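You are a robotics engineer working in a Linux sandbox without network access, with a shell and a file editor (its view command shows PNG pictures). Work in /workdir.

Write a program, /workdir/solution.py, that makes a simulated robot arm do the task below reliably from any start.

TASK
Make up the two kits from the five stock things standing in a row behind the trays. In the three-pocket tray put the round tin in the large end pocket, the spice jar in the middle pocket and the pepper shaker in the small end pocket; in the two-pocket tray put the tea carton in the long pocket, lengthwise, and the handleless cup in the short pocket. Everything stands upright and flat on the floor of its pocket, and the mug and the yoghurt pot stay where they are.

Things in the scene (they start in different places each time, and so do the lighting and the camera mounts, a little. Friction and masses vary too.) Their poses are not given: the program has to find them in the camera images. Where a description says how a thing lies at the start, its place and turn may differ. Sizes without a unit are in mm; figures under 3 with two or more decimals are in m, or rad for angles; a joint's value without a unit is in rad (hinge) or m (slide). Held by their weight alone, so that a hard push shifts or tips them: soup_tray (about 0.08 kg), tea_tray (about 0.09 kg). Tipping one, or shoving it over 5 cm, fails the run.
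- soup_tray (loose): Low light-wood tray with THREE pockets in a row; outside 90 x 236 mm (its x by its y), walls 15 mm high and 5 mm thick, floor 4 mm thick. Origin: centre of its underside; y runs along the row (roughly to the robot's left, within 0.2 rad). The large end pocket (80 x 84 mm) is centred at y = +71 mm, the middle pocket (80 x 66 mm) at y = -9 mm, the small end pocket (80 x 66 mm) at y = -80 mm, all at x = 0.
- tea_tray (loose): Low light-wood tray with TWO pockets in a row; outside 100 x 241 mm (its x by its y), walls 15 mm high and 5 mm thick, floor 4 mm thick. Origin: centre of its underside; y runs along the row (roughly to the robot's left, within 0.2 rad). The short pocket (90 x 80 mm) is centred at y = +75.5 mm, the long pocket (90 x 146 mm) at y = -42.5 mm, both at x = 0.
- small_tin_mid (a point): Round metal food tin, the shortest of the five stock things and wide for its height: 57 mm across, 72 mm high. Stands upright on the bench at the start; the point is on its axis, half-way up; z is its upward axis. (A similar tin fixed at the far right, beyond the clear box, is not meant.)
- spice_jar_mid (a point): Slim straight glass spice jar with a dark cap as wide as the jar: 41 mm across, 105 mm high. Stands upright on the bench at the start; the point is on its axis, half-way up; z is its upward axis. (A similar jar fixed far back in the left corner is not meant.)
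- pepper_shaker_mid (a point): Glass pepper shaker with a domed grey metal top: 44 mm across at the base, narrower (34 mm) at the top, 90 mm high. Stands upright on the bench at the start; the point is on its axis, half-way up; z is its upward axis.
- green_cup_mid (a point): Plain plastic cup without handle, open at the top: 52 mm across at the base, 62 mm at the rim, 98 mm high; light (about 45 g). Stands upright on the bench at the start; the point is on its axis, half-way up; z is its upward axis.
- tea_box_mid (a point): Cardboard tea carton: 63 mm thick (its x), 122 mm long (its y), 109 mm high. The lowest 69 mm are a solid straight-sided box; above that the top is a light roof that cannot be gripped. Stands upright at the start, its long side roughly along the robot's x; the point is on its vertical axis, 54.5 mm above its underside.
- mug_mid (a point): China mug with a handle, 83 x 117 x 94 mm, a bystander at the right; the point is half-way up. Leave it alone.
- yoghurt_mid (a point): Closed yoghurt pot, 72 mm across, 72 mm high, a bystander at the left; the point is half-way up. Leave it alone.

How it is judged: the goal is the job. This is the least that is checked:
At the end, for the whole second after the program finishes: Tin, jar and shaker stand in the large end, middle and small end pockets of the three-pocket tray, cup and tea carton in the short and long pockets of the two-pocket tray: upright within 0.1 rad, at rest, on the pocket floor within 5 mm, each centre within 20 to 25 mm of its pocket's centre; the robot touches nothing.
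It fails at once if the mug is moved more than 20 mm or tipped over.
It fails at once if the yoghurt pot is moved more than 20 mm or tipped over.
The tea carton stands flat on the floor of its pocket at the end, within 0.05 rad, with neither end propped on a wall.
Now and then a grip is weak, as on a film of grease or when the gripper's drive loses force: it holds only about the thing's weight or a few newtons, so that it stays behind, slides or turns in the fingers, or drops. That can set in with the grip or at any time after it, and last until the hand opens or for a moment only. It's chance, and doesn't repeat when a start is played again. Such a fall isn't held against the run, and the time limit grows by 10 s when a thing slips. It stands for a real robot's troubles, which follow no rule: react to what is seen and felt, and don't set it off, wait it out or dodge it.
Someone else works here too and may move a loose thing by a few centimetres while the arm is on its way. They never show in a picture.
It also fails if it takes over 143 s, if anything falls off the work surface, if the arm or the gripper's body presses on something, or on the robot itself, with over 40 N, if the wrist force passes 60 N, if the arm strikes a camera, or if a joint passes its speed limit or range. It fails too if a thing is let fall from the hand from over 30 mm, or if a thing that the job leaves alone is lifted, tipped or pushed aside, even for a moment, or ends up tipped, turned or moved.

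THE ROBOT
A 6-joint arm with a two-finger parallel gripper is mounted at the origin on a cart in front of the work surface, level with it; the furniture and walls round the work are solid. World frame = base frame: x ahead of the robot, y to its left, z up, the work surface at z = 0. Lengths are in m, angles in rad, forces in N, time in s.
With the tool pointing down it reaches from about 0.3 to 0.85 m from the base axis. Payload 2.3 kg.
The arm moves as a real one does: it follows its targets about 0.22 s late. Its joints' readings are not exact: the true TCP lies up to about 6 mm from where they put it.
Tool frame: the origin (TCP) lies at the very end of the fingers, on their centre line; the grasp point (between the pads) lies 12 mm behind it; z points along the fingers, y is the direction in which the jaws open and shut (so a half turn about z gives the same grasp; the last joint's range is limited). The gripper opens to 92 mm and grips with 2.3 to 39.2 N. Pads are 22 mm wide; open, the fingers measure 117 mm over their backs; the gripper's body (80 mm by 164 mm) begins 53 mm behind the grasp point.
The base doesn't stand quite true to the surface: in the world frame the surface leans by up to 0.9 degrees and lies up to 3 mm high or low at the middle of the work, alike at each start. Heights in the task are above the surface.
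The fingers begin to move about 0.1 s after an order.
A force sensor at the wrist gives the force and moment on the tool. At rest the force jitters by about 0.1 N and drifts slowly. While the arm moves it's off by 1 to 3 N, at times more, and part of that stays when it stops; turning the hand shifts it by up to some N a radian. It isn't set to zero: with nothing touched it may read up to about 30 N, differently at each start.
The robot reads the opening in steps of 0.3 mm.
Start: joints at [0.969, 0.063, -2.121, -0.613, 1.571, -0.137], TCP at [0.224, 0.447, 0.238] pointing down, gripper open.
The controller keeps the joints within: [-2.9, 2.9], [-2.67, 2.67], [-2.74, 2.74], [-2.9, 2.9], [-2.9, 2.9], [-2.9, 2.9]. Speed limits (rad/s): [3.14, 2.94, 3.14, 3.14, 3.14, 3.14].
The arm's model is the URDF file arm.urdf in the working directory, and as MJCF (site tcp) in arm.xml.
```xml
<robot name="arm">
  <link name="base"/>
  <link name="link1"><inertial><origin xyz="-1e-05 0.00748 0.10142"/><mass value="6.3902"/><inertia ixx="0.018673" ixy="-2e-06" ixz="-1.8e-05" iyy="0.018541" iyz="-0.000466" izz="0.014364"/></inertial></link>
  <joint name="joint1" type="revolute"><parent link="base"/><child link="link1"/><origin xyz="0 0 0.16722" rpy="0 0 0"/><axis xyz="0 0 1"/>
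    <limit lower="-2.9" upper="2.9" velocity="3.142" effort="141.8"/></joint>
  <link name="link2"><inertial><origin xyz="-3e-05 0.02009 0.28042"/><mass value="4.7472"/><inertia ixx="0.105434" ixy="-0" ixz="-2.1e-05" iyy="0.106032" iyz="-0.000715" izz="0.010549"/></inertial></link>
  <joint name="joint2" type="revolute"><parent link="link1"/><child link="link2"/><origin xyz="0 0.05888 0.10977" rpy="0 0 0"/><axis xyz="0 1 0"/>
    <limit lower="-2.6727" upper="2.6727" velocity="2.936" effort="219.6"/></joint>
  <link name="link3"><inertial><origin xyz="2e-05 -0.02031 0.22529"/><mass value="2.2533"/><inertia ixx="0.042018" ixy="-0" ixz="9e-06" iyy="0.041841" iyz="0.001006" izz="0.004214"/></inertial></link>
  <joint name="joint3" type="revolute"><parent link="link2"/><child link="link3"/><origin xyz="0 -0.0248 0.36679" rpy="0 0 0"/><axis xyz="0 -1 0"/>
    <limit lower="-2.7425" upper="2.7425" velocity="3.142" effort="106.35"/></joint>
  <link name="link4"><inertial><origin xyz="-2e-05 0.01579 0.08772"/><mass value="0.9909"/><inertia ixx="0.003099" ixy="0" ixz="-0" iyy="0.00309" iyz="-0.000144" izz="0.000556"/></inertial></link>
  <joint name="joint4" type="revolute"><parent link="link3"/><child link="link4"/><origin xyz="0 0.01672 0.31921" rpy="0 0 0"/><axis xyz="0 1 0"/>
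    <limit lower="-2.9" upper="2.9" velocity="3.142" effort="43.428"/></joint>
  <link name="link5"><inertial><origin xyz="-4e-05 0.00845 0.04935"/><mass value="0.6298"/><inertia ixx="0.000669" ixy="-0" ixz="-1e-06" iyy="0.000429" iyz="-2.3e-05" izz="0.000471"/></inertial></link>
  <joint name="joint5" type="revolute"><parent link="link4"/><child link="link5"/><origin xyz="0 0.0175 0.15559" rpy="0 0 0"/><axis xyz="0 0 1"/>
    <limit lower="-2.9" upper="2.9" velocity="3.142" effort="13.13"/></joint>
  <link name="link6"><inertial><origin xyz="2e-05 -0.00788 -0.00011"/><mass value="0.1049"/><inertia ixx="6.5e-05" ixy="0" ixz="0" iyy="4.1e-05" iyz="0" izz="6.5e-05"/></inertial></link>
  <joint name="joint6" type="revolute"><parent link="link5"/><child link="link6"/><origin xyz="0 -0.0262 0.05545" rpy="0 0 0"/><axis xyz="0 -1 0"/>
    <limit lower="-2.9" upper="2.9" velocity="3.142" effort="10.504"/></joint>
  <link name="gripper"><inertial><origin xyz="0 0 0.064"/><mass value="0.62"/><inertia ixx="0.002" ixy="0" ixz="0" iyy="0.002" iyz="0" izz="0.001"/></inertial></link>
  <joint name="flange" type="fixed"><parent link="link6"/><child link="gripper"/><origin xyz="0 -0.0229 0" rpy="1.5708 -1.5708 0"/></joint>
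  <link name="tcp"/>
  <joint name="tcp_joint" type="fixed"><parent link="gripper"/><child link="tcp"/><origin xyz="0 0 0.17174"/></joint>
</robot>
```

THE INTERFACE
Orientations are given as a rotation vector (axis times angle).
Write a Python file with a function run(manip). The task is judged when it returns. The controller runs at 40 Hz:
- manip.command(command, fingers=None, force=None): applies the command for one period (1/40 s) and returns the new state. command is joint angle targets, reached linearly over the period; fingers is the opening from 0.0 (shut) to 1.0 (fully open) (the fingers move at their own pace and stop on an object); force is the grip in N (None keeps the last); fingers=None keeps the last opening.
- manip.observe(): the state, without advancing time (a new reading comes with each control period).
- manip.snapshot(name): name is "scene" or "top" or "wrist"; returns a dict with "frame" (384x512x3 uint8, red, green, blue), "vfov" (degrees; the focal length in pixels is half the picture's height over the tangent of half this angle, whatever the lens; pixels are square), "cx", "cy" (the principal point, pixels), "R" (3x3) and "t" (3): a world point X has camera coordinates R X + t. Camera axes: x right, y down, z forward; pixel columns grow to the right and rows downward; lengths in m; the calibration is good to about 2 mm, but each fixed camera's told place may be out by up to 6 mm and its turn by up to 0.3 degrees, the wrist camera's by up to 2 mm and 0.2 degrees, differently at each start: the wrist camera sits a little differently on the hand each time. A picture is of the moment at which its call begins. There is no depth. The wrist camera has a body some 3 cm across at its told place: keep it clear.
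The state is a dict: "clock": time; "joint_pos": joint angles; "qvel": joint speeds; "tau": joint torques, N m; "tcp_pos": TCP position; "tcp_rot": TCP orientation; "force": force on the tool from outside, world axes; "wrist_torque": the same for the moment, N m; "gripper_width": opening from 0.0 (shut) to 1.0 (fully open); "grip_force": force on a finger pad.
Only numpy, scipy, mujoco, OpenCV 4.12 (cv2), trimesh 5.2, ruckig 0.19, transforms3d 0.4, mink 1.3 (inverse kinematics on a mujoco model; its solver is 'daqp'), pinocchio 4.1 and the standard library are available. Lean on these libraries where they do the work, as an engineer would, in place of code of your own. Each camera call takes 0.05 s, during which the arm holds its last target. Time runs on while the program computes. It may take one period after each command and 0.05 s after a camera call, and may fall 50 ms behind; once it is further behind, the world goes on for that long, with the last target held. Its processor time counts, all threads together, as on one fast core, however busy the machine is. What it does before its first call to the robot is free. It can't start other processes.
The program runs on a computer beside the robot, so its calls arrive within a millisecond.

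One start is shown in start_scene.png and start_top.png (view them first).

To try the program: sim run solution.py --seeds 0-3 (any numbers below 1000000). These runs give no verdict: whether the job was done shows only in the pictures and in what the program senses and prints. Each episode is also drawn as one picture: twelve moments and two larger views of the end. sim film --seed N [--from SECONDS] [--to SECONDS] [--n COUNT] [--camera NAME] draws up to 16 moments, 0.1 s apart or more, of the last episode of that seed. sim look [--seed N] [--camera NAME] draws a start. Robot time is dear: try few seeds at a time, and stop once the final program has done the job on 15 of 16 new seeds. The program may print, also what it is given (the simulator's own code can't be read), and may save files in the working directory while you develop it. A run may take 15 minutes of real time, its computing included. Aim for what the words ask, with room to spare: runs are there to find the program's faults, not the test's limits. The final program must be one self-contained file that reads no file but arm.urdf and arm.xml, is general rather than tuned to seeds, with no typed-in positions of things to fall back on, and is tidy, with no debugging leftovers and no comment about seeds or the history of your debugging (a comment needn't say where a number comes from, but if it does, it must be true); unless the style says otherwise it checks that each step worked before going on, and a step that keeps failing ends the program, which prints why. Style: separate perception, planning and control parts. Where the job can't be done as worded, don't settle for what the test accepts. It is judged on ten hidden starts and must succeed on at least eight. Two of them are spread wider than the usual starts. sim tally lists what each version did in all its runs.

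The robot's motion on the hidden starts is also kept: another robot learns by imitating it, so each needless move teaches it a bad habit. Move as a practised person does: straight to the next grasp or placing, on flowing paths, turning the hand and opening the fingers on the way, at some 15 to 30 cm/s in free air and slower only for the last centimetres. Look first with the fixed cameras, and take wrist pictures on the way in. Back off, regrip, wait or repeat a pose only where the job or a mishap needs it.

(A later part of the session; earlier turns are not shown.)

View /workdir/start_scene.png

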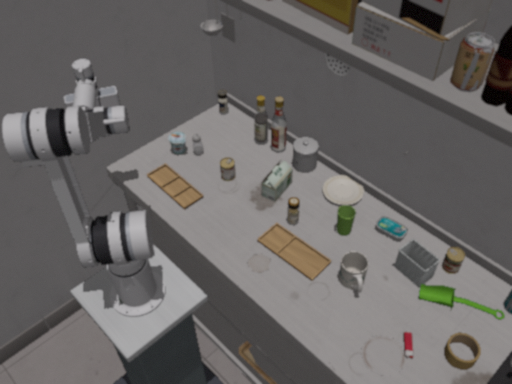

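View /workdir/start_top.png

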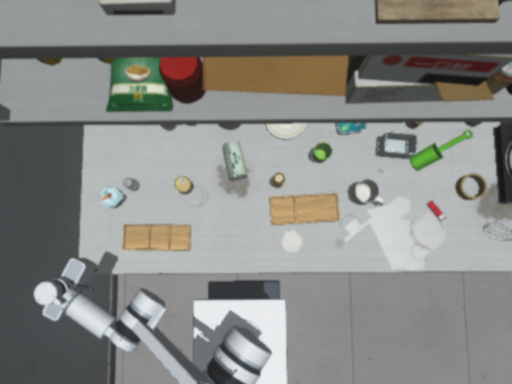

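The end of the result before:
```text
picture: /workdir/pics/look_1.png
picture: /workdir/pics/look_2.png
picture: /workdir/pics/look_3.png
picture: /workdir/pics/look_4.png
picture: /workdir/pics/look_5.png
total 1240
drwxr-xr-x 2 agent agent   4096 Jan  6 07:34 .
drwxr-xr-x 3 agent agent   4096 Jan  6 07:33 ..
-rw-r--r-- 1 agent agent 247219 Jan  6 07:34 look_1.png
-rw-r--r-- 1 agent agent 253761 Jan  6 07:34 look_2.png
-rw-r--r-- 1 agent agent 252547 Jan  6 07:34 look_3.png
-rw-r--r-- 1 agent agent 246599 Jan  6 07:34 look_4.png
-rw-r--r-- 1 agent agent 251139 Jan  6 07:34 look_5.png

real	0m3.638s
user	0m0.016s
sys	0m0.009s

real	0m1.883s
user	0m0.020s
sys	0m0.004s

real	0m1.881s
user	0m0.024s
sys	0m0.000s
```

```bash
cd /workdir; python -c "
import cv2,numpy as np
ims=[cv2.imread(f'pics/look_{i}.png') for i in range(1,6)]
print([i.shape for i in ims])
ims.append(ims[0]*0)
cv2.imwrite('/tmp/a.png',np.vstack([np.hstack(ims[:3]),np.hstack(ims[3:])]))"
```

View /tmp/a.png

```text
[(384, 512, 3), (384, 512, 3), (384, 512, 3), (384, 512, 3), (384, 512, 3)]
```

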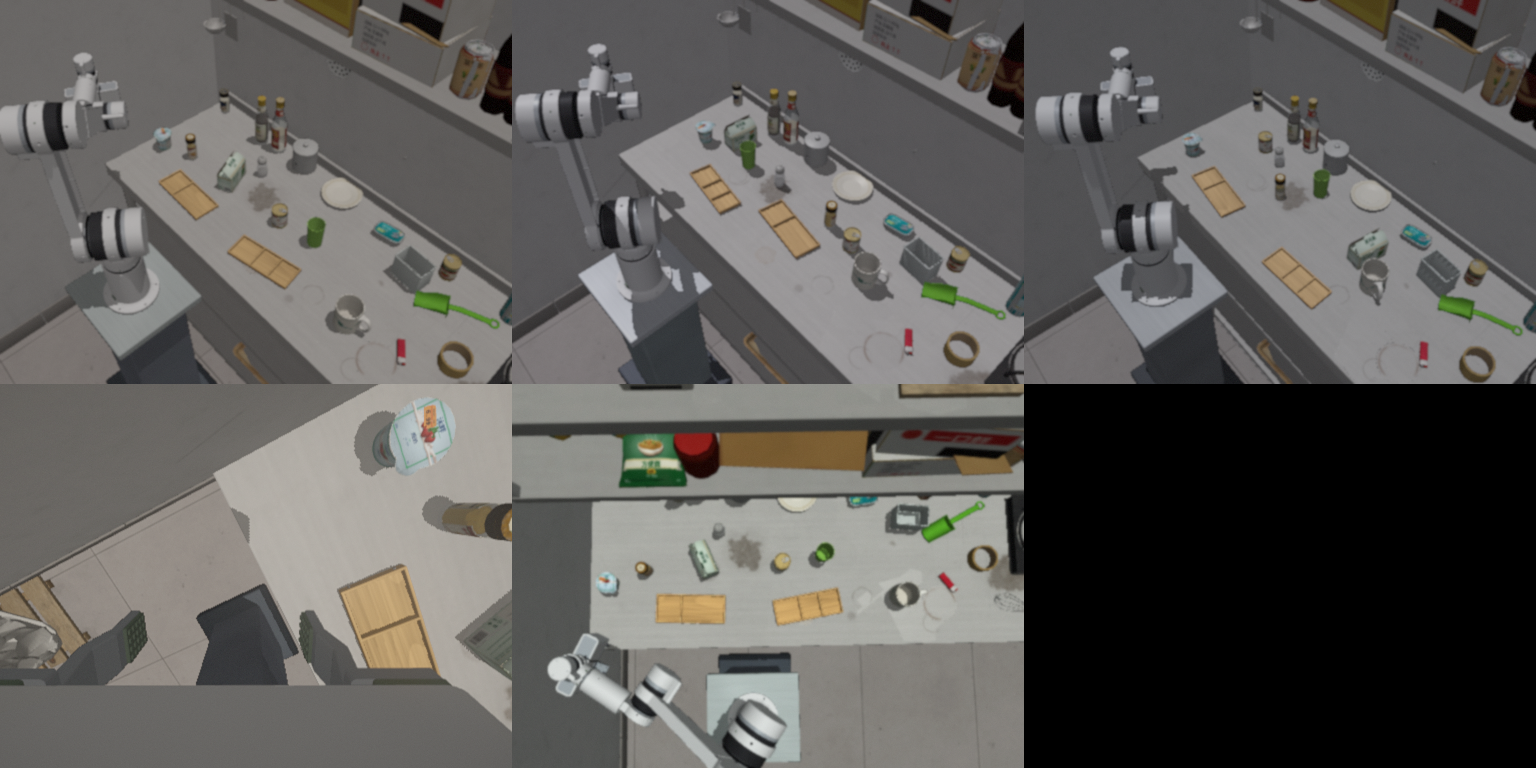

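```bash
cd /workdir; mkdir -p data dev; cat > dev/grab.py <<'E'
import numpy as np, pickle, time, os
def run(manip):
    s=manip.observe()
    d={'state':s}
    for n in ['scene','top','wrist']:
        d[n]=manip.snapshot(n)
    d['top2']=manip.snapshot('top'); d['scene2']=manip.snapshot('scene')
    k=len(os.listdir('data'))
    name='data/tmp_%d.pkl'%time.time_ns()
    pickle.dump(d,open(name,'wb'))
    print(name)
    np.set_printoptions(precision=4,suppress=True)
    for n in ['scene','top','wrist']:
        c=d[n]; print(n,{k:v for k,v in c.items() if k not in('frame','R','t')}, 'pos',-np.array(c['R']).T@c['t'], np.array(c['R']).ravel())
    print(s)
E
time sim run dev/grab.py --seeds 0-1; ls data pics
```

```text
seed 0: ran (1.55 s)
  peaks (forces smoothed over 0.04 s; joint_speed as a share of its limit): {'wrist_N': 0.01, 'joint_speed': 0.0}
  printed:
    data/tmp_1799220908119833693.pkl
    scene {'vfov': 40.359685800216305, 'cx': 261.3639755483147, 'cy': 197.58508345276383} pos [-0.3272 -0.9565  1.3887] [ 0.7291 -0.6841 -0.0183 -0.5118 -0.5273 -0.6782  0.4544  0.5039 -0.7346]
    top {'vfov': 44.21141186244578, 'cx': 250.55496671944212, 'cy': 188.67843315205678} pos [ 0.3181 -0.0147  1.6666] [ 0.0026 -1.      0.0026 -0.9921 -0.0029 -0.1258  0.1258 -0.0023 -0.9921]
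    wrist {'vfov': 70.19555020557138, 'cx': 250.35437252005875, 'cy': 191.9107240849722} pos [0.2698 0.5054 0.3893] [ 0.894  -0.4481 -0.0003 -0.4314 -0.8609  0.2697 -0.1211 -0.241  -0.963 ]
    {'clock': 0.0, 'joint_pos': array([ 0.969 ,  0.0634, -2.1208, -0.6126,  1.5708, -0.137 ]), 'qvel': array([ 0.0011, -0.0007, -0.0023, -0.0006, -0.0015,  0.0002]), 'tau': array([  0.122 , -18.2629,  15.8202,  -3.7183,   0.0007,   0.0068]), 'tcp_pos': array([0.224 , 0.4468, 0.2383]), 'tcp_rot': array([ 2.6731,  1.6499, -0.0012]), 'force': array([  6.1791,  11.7516, -19.676 ]), 'wrist_torque': array([ 0.2665, -0.3503, -0.1248]), 'grip_force': 0.0, 'gripper_width': 1.0013613591810062}
seed 1: ran (1.55 s)
  peaks (forces smoothed over 0.04 s; joint_speed as a share of its limit): {'wrist_N': 0.01, 'joint_speed': 0.0}
  printed:
    data/tmp_1799220907007107678.pkl
    scene {'vfov': 40.359685800216305, 'cx': 261.3639755483147, 'cy': 197.58508345276383} pos [-0.311  -0.9381  1.3915] [ 0.7383 -0.6745  0.0027 -0.491  -0.5401 -0.6835  0.4624  0.5033 -0.73  ]
    top {'vfov': 44.21141186244578, 'cx': 250.55496671944212, 'cy': 188.67843315205678} pos [ 0.3179 -0.0254  1.6621] [-0.0193 -0.9998  0.0036 -0.9942  0.0188 -0.1059  0.1059 -0.0056 -0.9944]
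    wrist {'vfov': 70.19555020557138, 'cx': 250.35437252005875, 'cy': 191.9107240849722} pos [0.2698 0.5054 0.3893] [ 0.894  -0.4481 -0.0003 -0.4314 -0.8609  0.2697 -0.1211 -0.241  -0.963 ]
    {'clock': 0.0, 'joint_pos': array([ 0.969 ,  0.0634, -2.1208, -0.6126,  1.5708, -0.137 ]), 'qvel': array([-0.0003,  0.0003, -0.002 ,  0.0002,  0.0024,  0.0019]), 'tau': array([  0.1257, -18.2848,  15.8285,  -3.7158,   0.0192,   0.0157]), 'tcp_pos': array([0.224 , 0.4468, 0.2383]), 'tcp_rot': array([ 2.6731,  1.6499, -0.0012]), 'force': array([  1.7156, -11.292 ,  -5.0761]), 'wrist_torque': array([-0.1121,  0.0535, -0.1471]), 'grip_force': 0.0, 'gripper_width': 1.0013613591810062}
2 run
data:
tmp_1799220907007107678.pkl
tmp_1799220908119833693.pkl

pics:
look_1.png
look_2.png
look_3.png
look_4.png
look_5.png

real	0m3.443s
user	0m0.018s
sys	0m0.007s
```

```bash
cd /workdir; rm data/*; cat > dev/grab.py <<'E'
import pickle, time
def run(manip):
    d={'state':manip.observe()}
    for n in ['scene','top','wrist']:
        d[n]=manip.snapshot(n)
    name='data/tmp_%d.pkl'%time.time_ns()
    pickle.dump(d,open(name,'wb'))
    print(name)
E
cat > dev/ren.py <<'E'
import sys,re,os
pre=sys.argv[1]; seed=None
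for l in sys.stdin:
    m=re.match(r'seed (\d+)',l)
    if m: seed=int(m.group(1))
    m=re.search(r'data/tmp_\d+\.pkl',l)
    if m: os.rename(m.group(0),f'data/{pre}_{seed}.pkl')
    elif len(sys.argv)>2: print(l,end='')
E
sim run dev/grab.py --seeds 0-23 | python dev/ren.py s; ls data
python -c "
import cv2,numpy as np,pickle
ims=[pickle.load(open(f'data/s_{i}.pkl','rb'))['top']['frame'][90:290,50:430,::-1] for i in range(24)]
cv2.imwrite('/tmp/a.png',np.vstack([np.hstack(ims[i*4:i*4+4]) for i in range(6)]))
ims=[pickle.load(open(f'data/s_{i}.pkl','rb'))['scene']['frame'][80:340,80:440,::-1] for i in range(24)]
cv2.imwrite('/tmp/b.png',np.vstack([np.hstack(ims[i*4:i*4+4]) for i in range(6)]))"
```

View /tmp/a.png

View /tmp/b.png

```text
s_0.pkl
s_1.pkl
s_10.pkl
s_11.pkl
s_12.pkl
s_13.pkl
s_14.pkl
s_15.pkl
s_16.pkl
s_17.pkl
s_18.pkl
s_19.pkl
s_2.pkl
s_20.pkl
s_21.pkl
s_22.pkl
s_23.pkl
s_3.pkl
s_4.pkl
s_5.pkl
s_6.pkl
s_7.pkl
s_8.pkl
s_9.pkl
```

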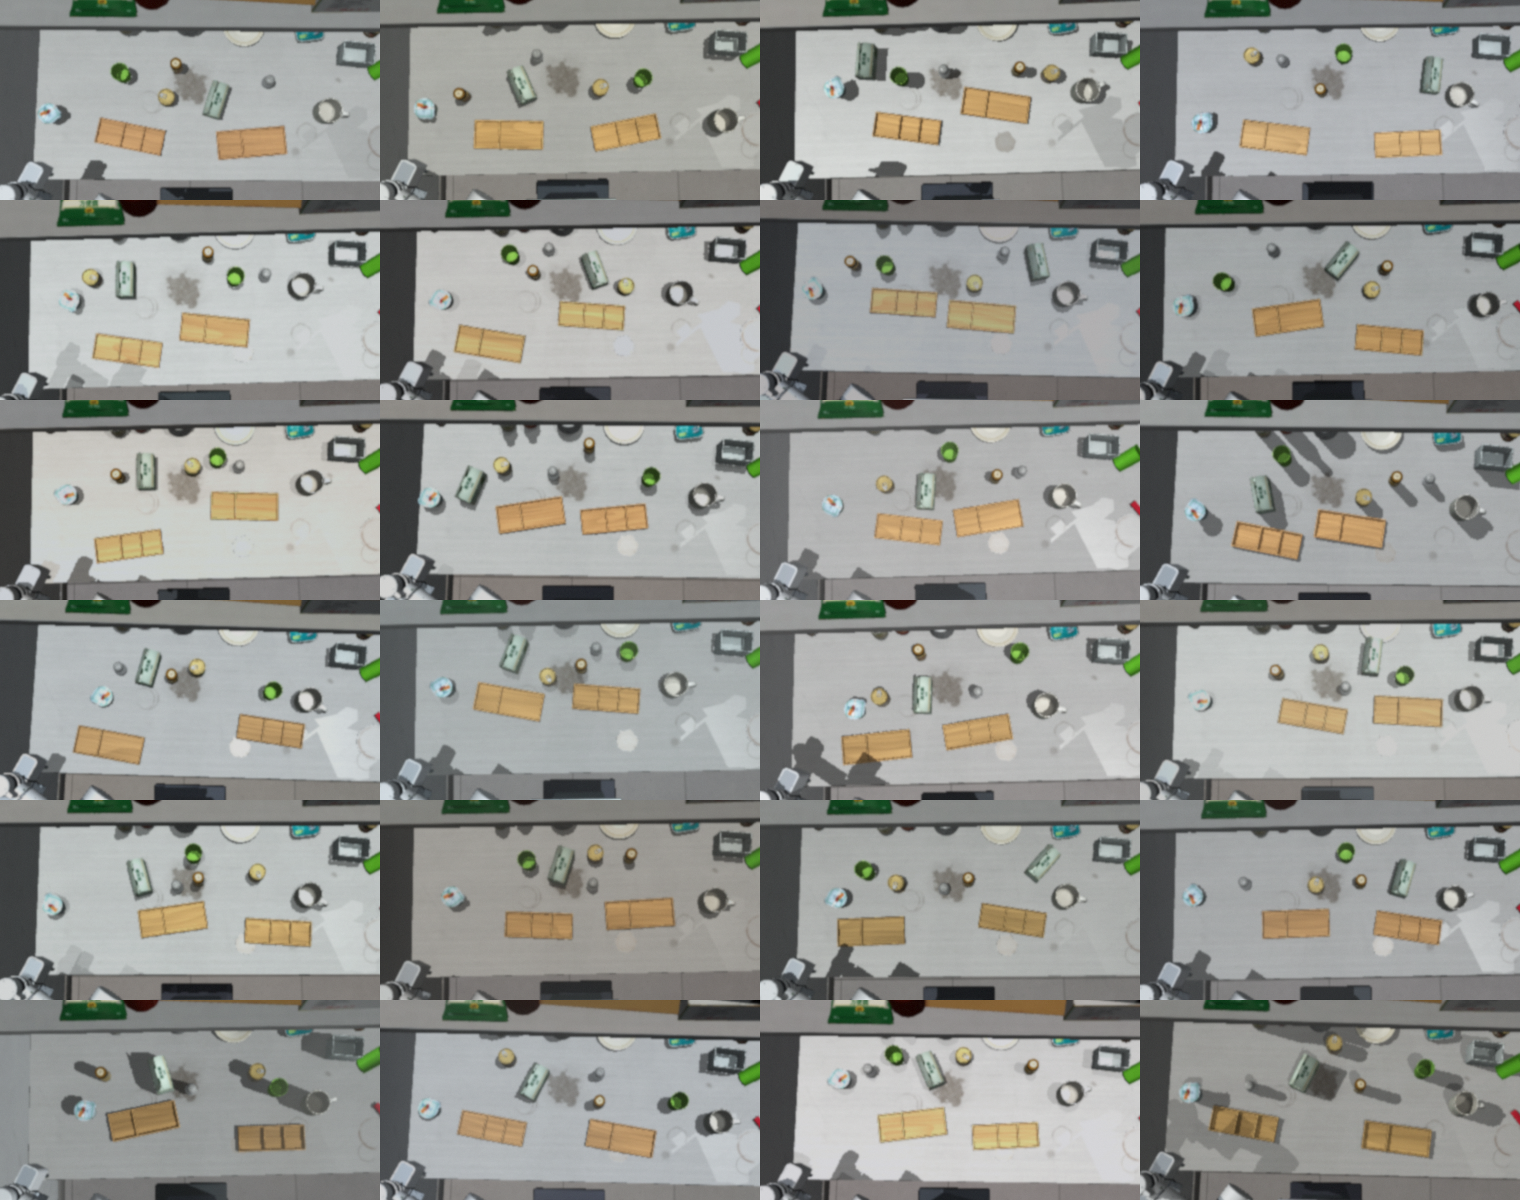

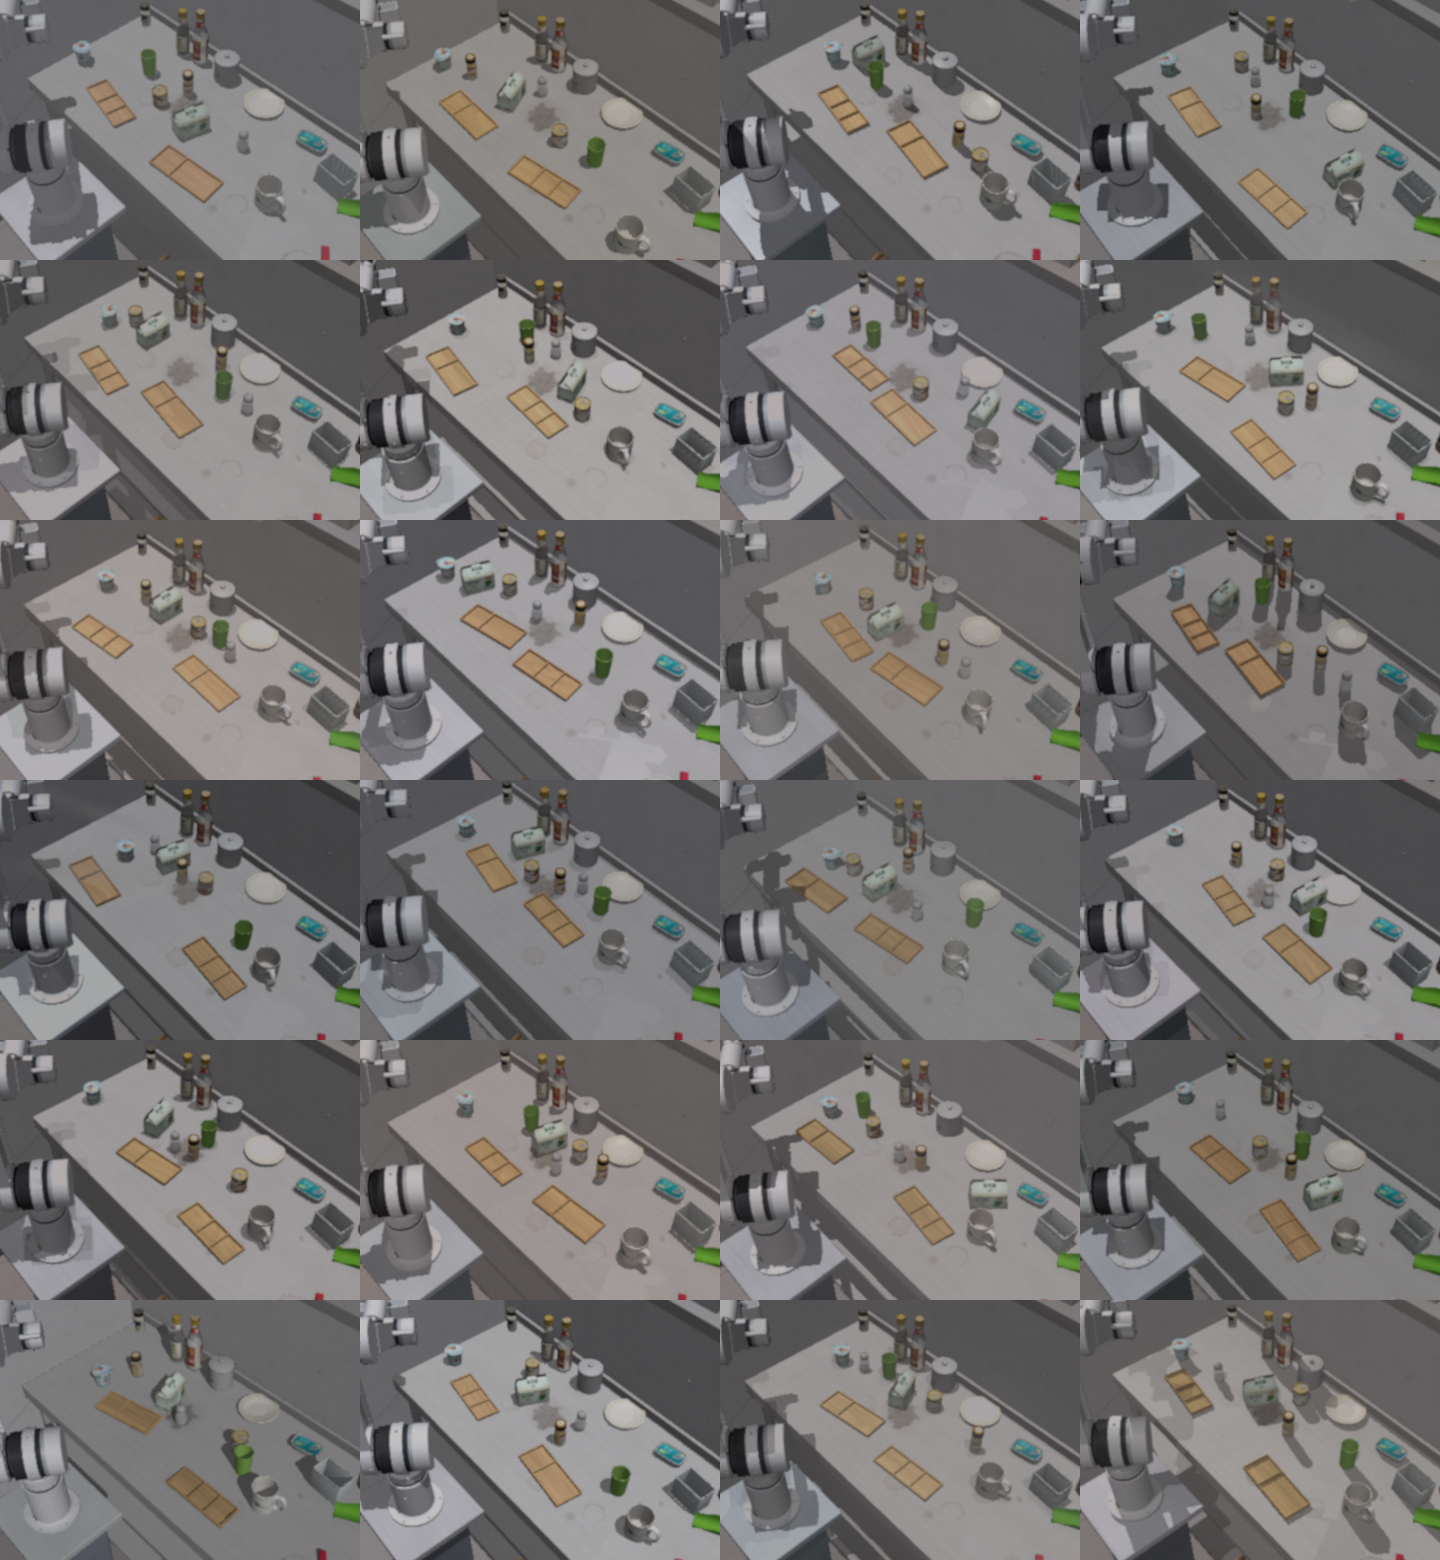

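```bash
cd /workdir; cat > dev/util.py <<'E'
import cv2,numpy as np,pickle
np.set_printoptions(precision=4,suppress=True,linewidth=160)
def load(n): return pickle.load(open(f'/workdir/data/{n}.pkl','rb'))
def K(c): return 192/np.tan(np.radians(c['vfov'])/2)
def proj(c,X):
    Y=np.asarray(X)@np.array(c['R']).T+c['t']; f=K(c)
    return np.stack([f*Y[...,0]/Y[...,2]+c['cx'],f*Y[...,1]/Y[...,2]+c['cy']],-1)
def pos(c): return -np.array(c['R']).T@c['t']
def ray(c,u,v):
    f=K(c); return np.array(c['R']).T@np.array([(u-c['cx'])/f,(v-c['cy'])/f,1])
def hit(c,u,v,z=0):
    o=pos(c);d=ray(c,u,v);return o+d*(z-o[2])/d[2]
def ortho(c,z=0,x=(0.2,1.0),y=(-0.8,0.65),s=0.001):
    xs=np.arange(x[1],x[0],-s); ys=np.arange(y[1],y[0],-s)
    X=np.stack(list(np.meshgrid(xs,ys,indexing='ij'))+[np.full((len(xs),len(ys)),z)],-1)
    p=proj(c,X).astype(np.float32)
    return cv2.remap(c['frame'],p[...,0],p[...,1],cv2.INTER_CUBIC)
def save(n,im): cv2.imwrite(n,np.ascontiguousarray(im[...,::-1]))
E
cd dev; python -c "
from util import *
D=[load(f's_{i}') for i in range(24)]
o=[]
for n in ['top','scene']:
    m=np.median([ortho(d[n]) for d in D],0).astype(np.uint8)
    m=np.clip(m*1.3,0,255).astype(np.uint8)
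    for x in range(0,800,100): cv2.line(m,(0,x),(1450,x),(255,0,0),1); cv2.putText(m,'%.1f'%(1-x/1000),(0,x+12),0,.5,(255,255,0))
    for y in range(50,1450,100): cv2.line(m,(y,0),(y,800),(255,0,0),1); cv2.putText(m,'%.1f'%(.65-y/1000),(y,790),0,.5,(255,255,0))
    o.append(m)
save('/tmp/a.png',np.vstack(o))
save('/tmp/b.png',cv2.resize(D[3]['scene']['frame'],None,fx=3,fy=3,interpolation=cv2.INTER_CUBIC))
save('/tmp/c.png',cv2.resize(D[3]['top']['frame'],None,fx=3,fy=3,interpolation=cv2.INTER_CUBIC))
"
```

View /tmp/a.png

View /tmp/b.png

View /tmp/c.png

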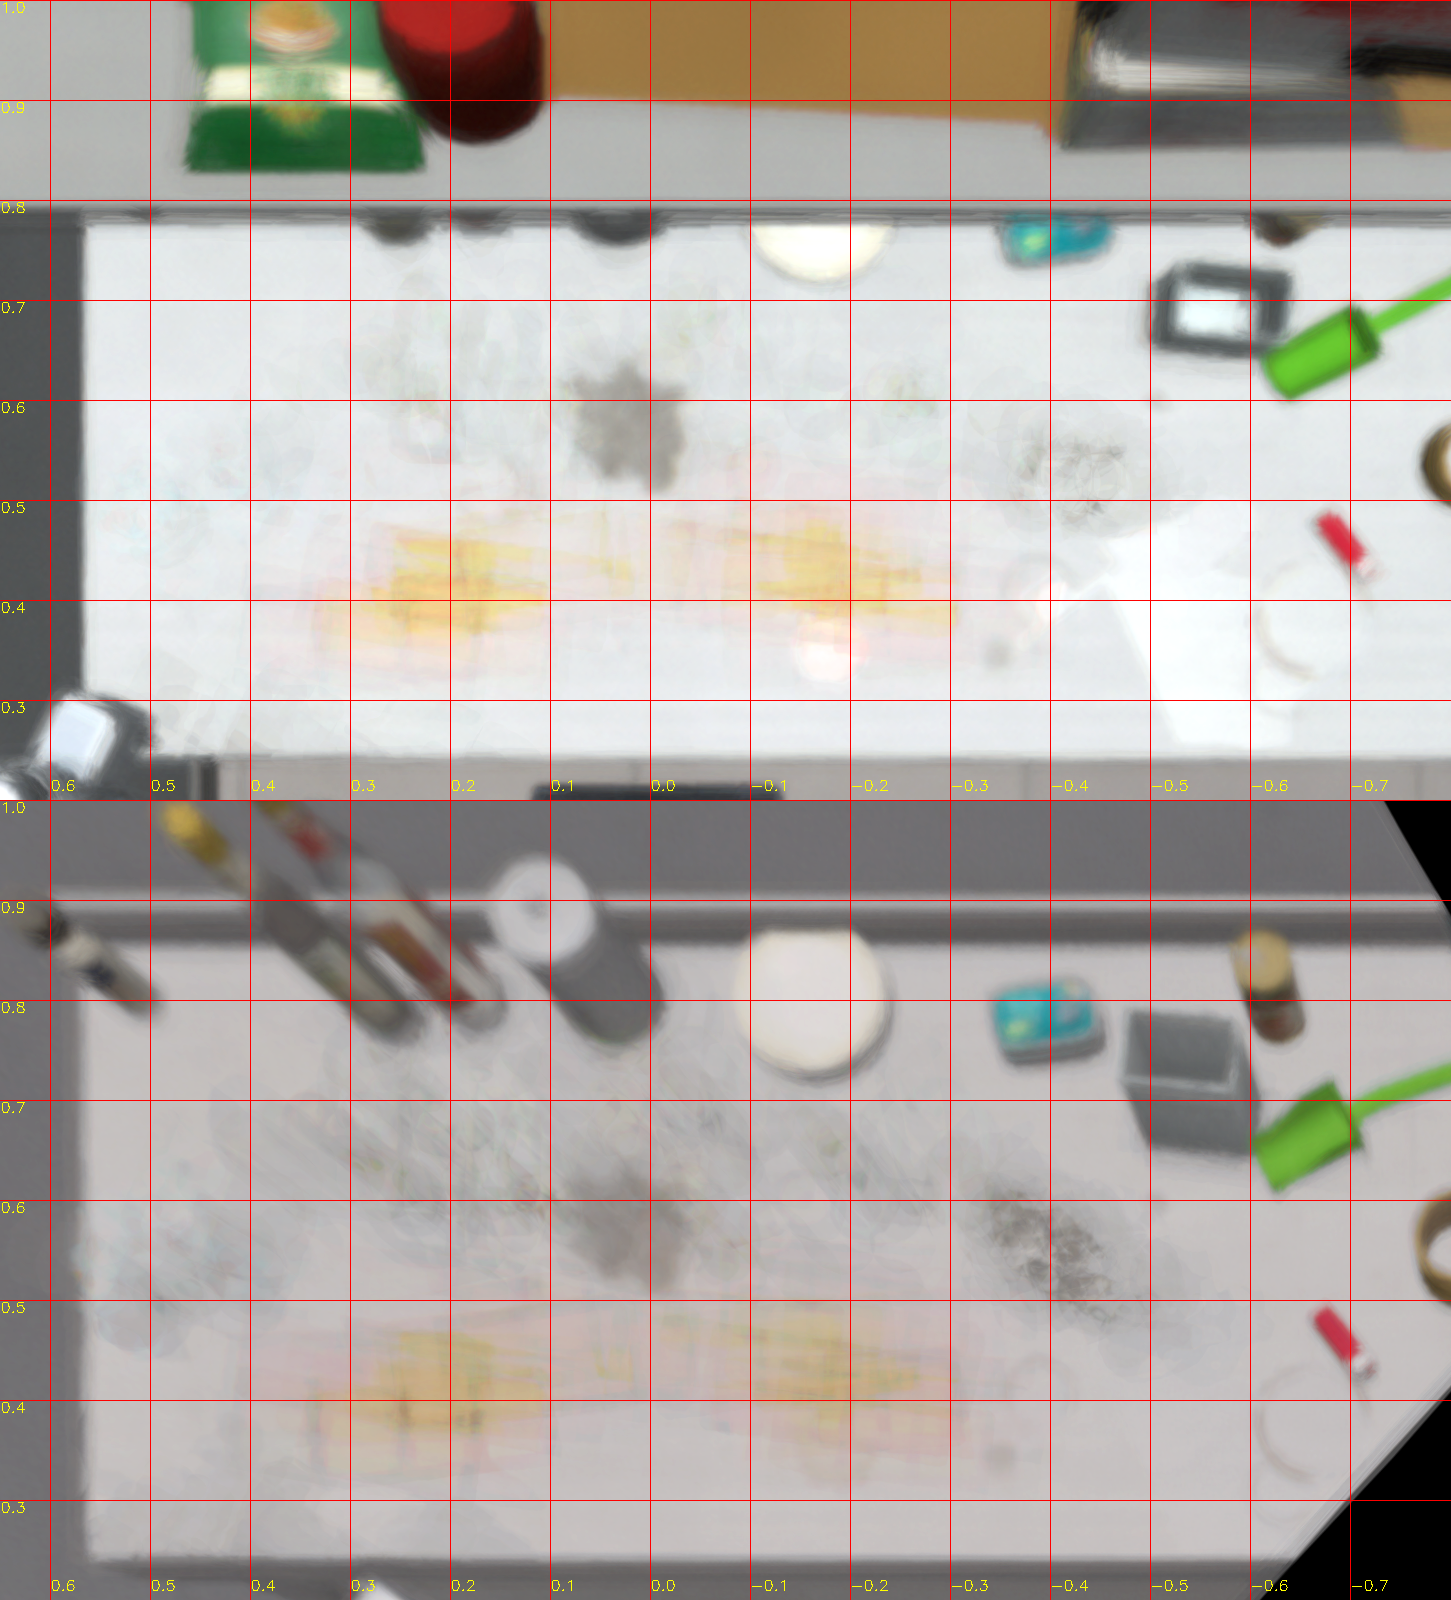

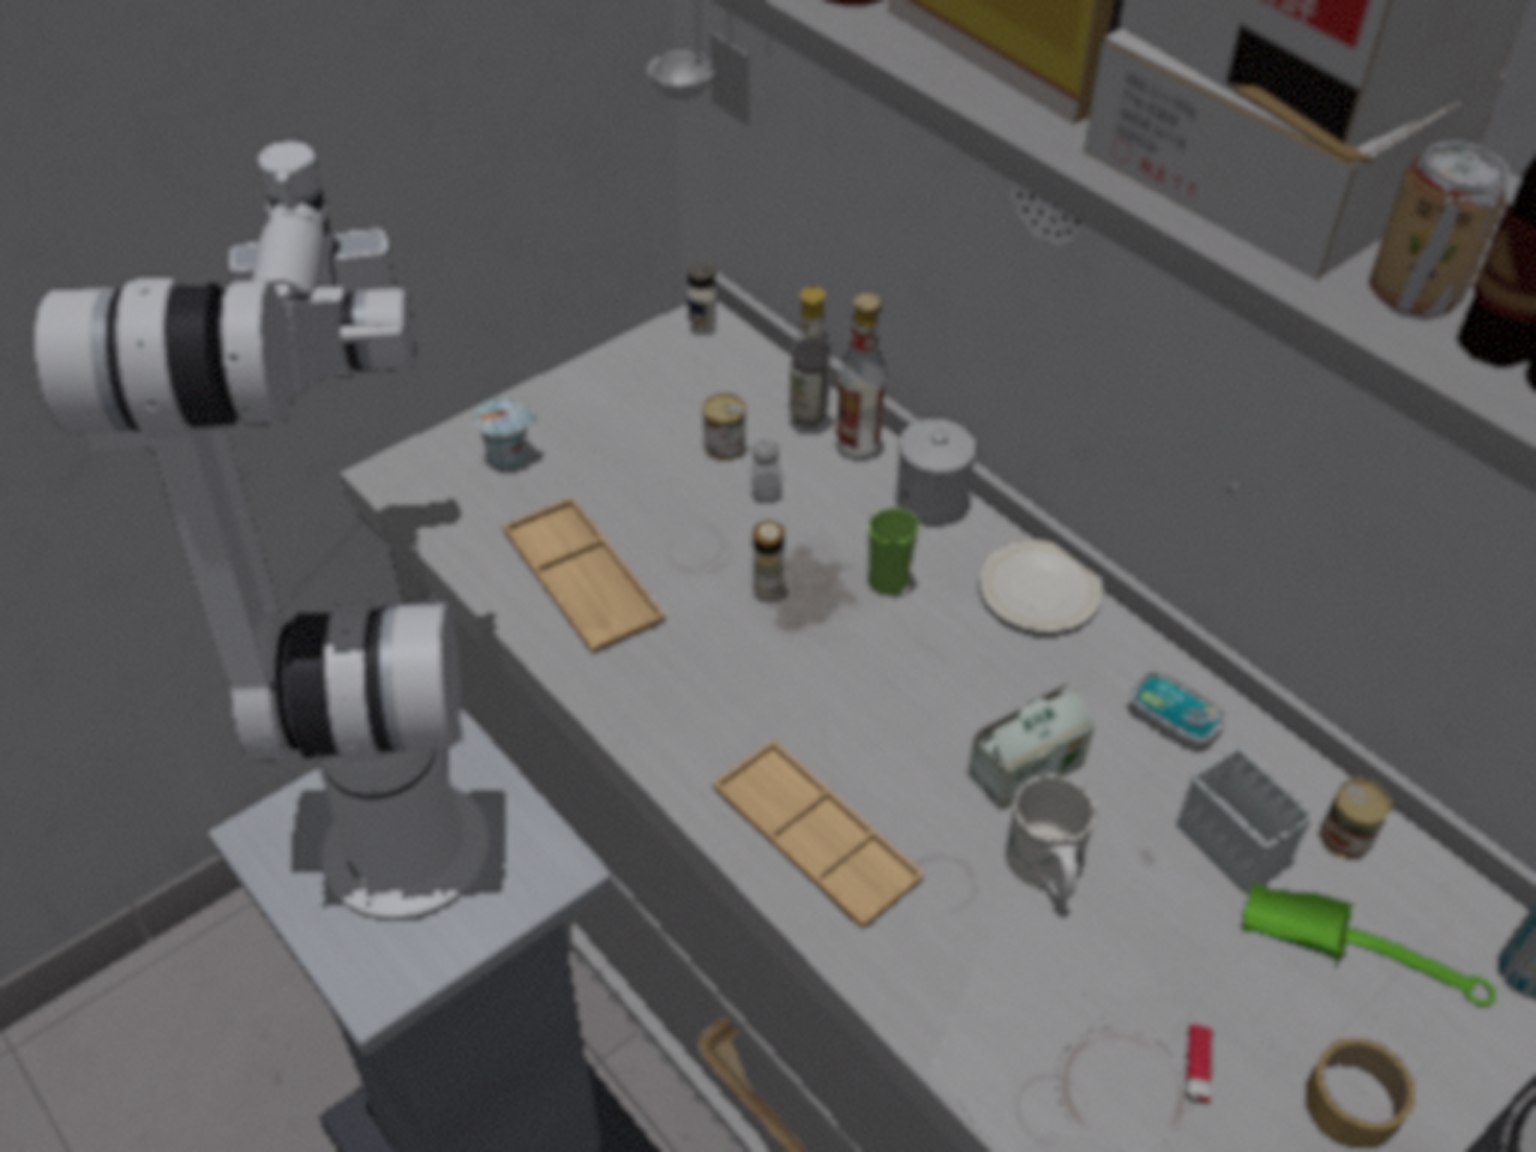

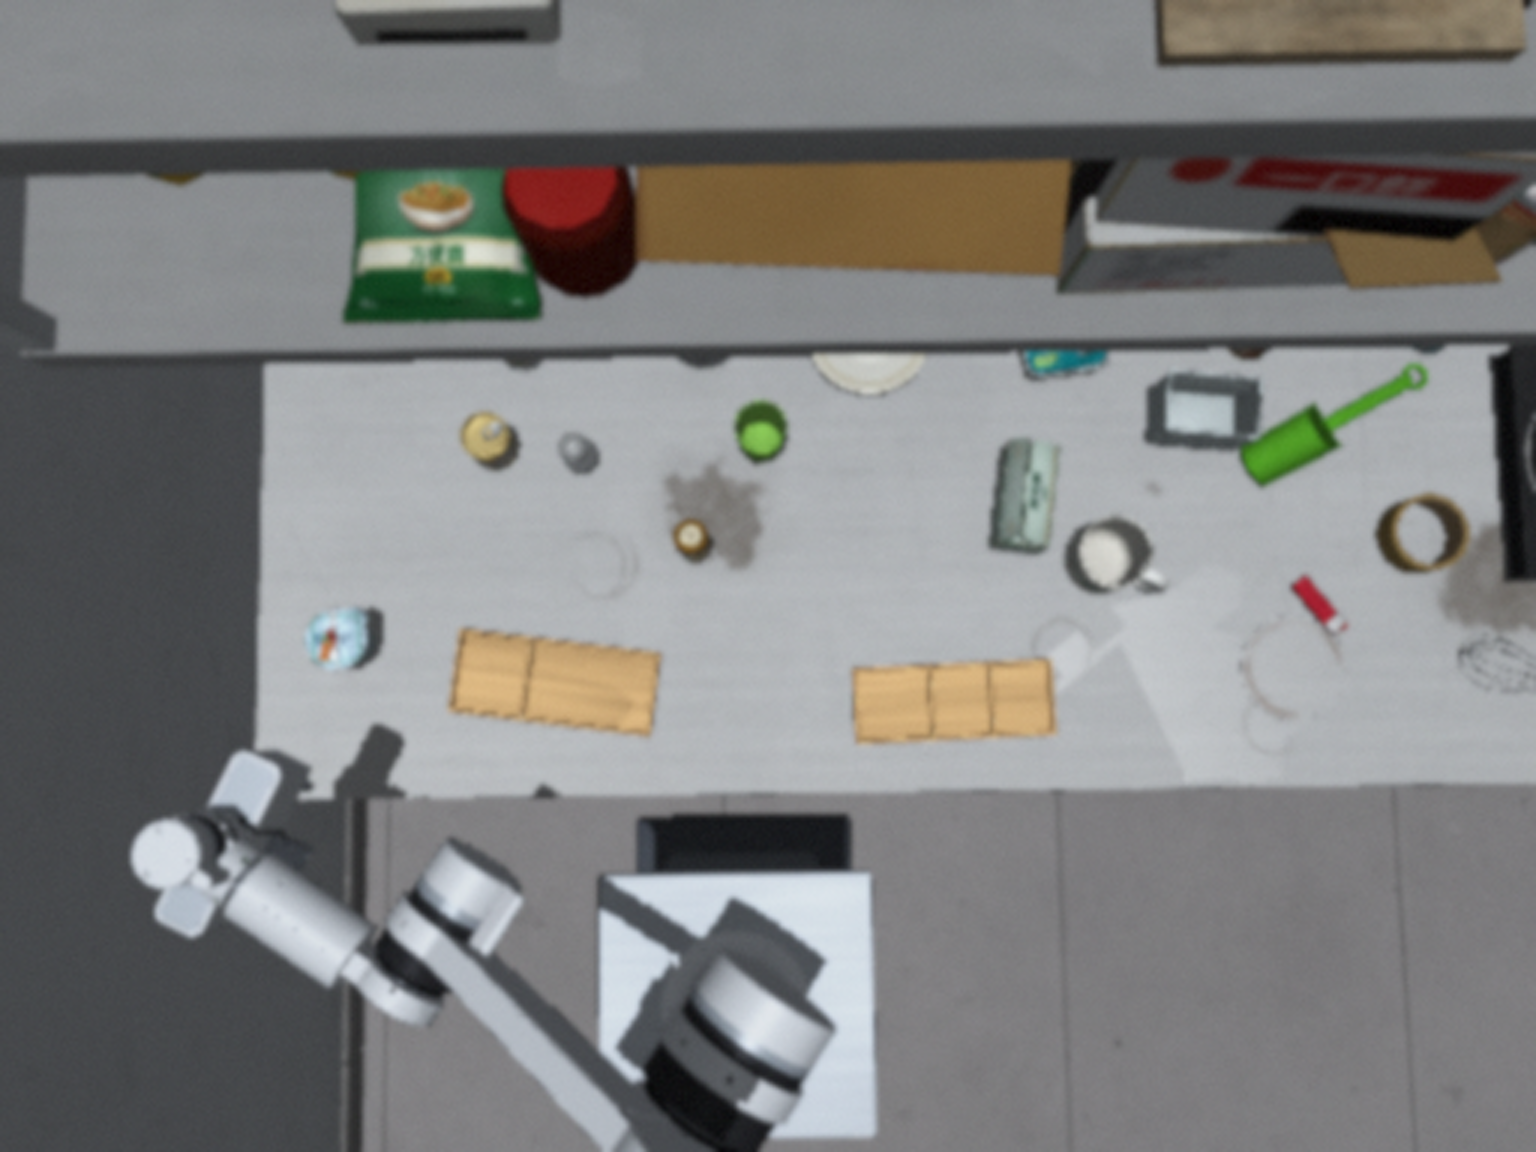

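```bash
cd /workdir/dev; python -c "
from util import *
d=load('s_3'); s,t=d['scene'],d['top']
o=pos(t); e=hit(t,256,352/3)
for px in [(1015,185),(1536,470),(1020,150)]:
    a=pos(s); r=ray(s,px[0]/3,px[1]/3)
    A=np.array([[r[0],-(e-o)[0]],[r[2],-(e-o)[2]]]); k=np.linalg.solve(A,(o-a)[[0,2]]); print('shelf',a+k[0]*r)
for nm,b,tp in [('b1',(808,418),(812,292)),('b2',(858,442),(866,300)),('pot',(932,497),(938,432)),('box',(1235,850),(1243,795))]:
    B=hit(s,b[0]/3,b[1]/3); a=pos(s); r=ray(s,tp[0]/3,tp[1]/3); k=np.dot((B-a)[:2],r[:2])/np.dot(r[:2],r[:2]); print(nm,B,a+k*r)
w=d['wrist']; from scipy.spatial.transform import Rotation as Ro
R=Ro.from_rotvec(d['state']['tcp_rot']).as_matrix(); print(R.T@(pos(w)-d['state']['tcp_pos']), w['R']@R)
save('/tmp/a.png',cv2.resize(w['frame'],None,fx=2.5,fy=2.5,interpolation=cv2.INTER_CUBIC))
"
cat > probe1.py <<'E'
import numpy as np, mujoco, pickle, time
from scipy.spatial.transform import Rotation as Ro
m=mujoco.MjModel.from_xml_path('arm.xml'); d=mujoco.MjData(m)
def RD(y): c,s=np.cos(y),np.sin(y); return np.array([[c,s,0],[s,-c,0],[0,0,-1]])
def ik(q,p,R):
    q=q.copy()
    for i in range(10):
        d.qpos[:]=q; mujoco.mj_kinematics(m,d); mujoco.mj_comPos(m,d)
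        e=np.r_[p-d.site_xpos[0],Ro.from_matrix(R@d.site_xmat[0].reshape(3,3).T).as_rotvec()]
        if np.abs(e).max()<1e-5: break
        J=np.zeros((6,6)); mujoco.mj_jacSite(m,d,J[:3],J[3:],0); q+=np.linalg.solve(J,e)
    return q
def run(manip):
    s=manip.observe(); q=np.array(s['joint_pos']); R=Ro.from_rotvec(s['tcp_rot']).as_matrix()
    P=np.r_[s['tcp_pos'],np.arctan2(R[1,0],R[0,0])]; log=[]; shots=[]; touch=[]
    S={'q':q,'P':P,'f':1.0}
    def step(P):
        S['q']=ik(S['q'],P[:3],RD(P[3])); S['P']=P
        s=manip.command(S['q'],fingers=S['f']); log.append((P.copy(),S['q'].copy(),S['f'],s)); return s
    def shot(n='wrist'):
        st=manip.observe(); shots.append((n,manip.snapshot(n),st))
    def go(T,dur,every=0):
        A=S['P'].copy(); n=int(dur*40)
        for i in range(1,n+1):
            u=i/n; s=step(A+(np.array(T)-A)*(10*u**3-15*u**4+6*u**5))
            if every and i%every==0: shot()
        return s
    shot('top'); shot('scene')
    go([.55,.35,.2,0],2,20); go(S['P'],.5); shot()
    for y in [.15,-.05,-.25]:
        go([.55,y,.17,0],1.2,24); go(S['P'],.5); shot()
    S['f']=0.
    for x,y in [(.3,-.3),(.3,0),(.3,.3),(.68,.42),(.51,.0),(.68,-.37)]:
        go(np.r_[S['P'][:2],.17,0],.8); go([x,y,.17,0],2.,20); go([x,y,.02,0],1.2,24); s=go(S['P'],.5); shot(); f0=np.array(s['force'])
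        for i in range(200):
            s=step(S['P']-[0,0,.0002,0])
            if s['force'][2]-f0[2]>2: break
        touch.append(s['tcp_pos']); print(np.round(s['tcp_pos'],4), np.round(S['P'],4), np.round(s['force']-f0,1))
    S['f']=1.; go(np.r_[S['P'][:2],.17,0],1.5)
    name='data/tmp_%d.pkl'%time.time_ns(); pickle.dump(dict(log=log,shots=shots),open(name,'wb')); print(name)
E
cd ..; python -c "
import sys; sys.path.insert(0,'dev')
from util import *
m=ortho(load('s_1')['top'])
for x,y in [(.3,-.3),(.3,0),(.3,.3),(.68,.42),(.51,.0),(.68,-.37)]: cv2.circle(m,(int((.65-y)*1000),int((1-x)*1000)),15,(255,0,0),2)
save('/tmp/b.png',m)"
```

View /tmp/a.png

View /tmp/b.png

```text
shelf [ 0.592  -0.2006  0.6675]
shelf [ 0.5847 -0.6901  0.695 ]
shelf [ 0.5808 -0.2094  0.7094]
b1 [0.7839 0.252  0.    ] [0.7821 0.2537 0.2091]
b2 [0.8042 0.1729 0.    ] [0.8014 0.1757 0.2331]
pot [0.8073 0.0331 0.    ] [0.8053 0.0353 0.1113]
box [ 0.6794 -0.5648  0.    ] [ 0.6744 -0.5521  0.091 ]
[ 0.0728  0.0147 -0.1511] [[ 0.0002  1.      0.0002]
 [-0.9632  0.0002 -0.2689]
 [-0.2689 -0.0001  0.9632]]
```

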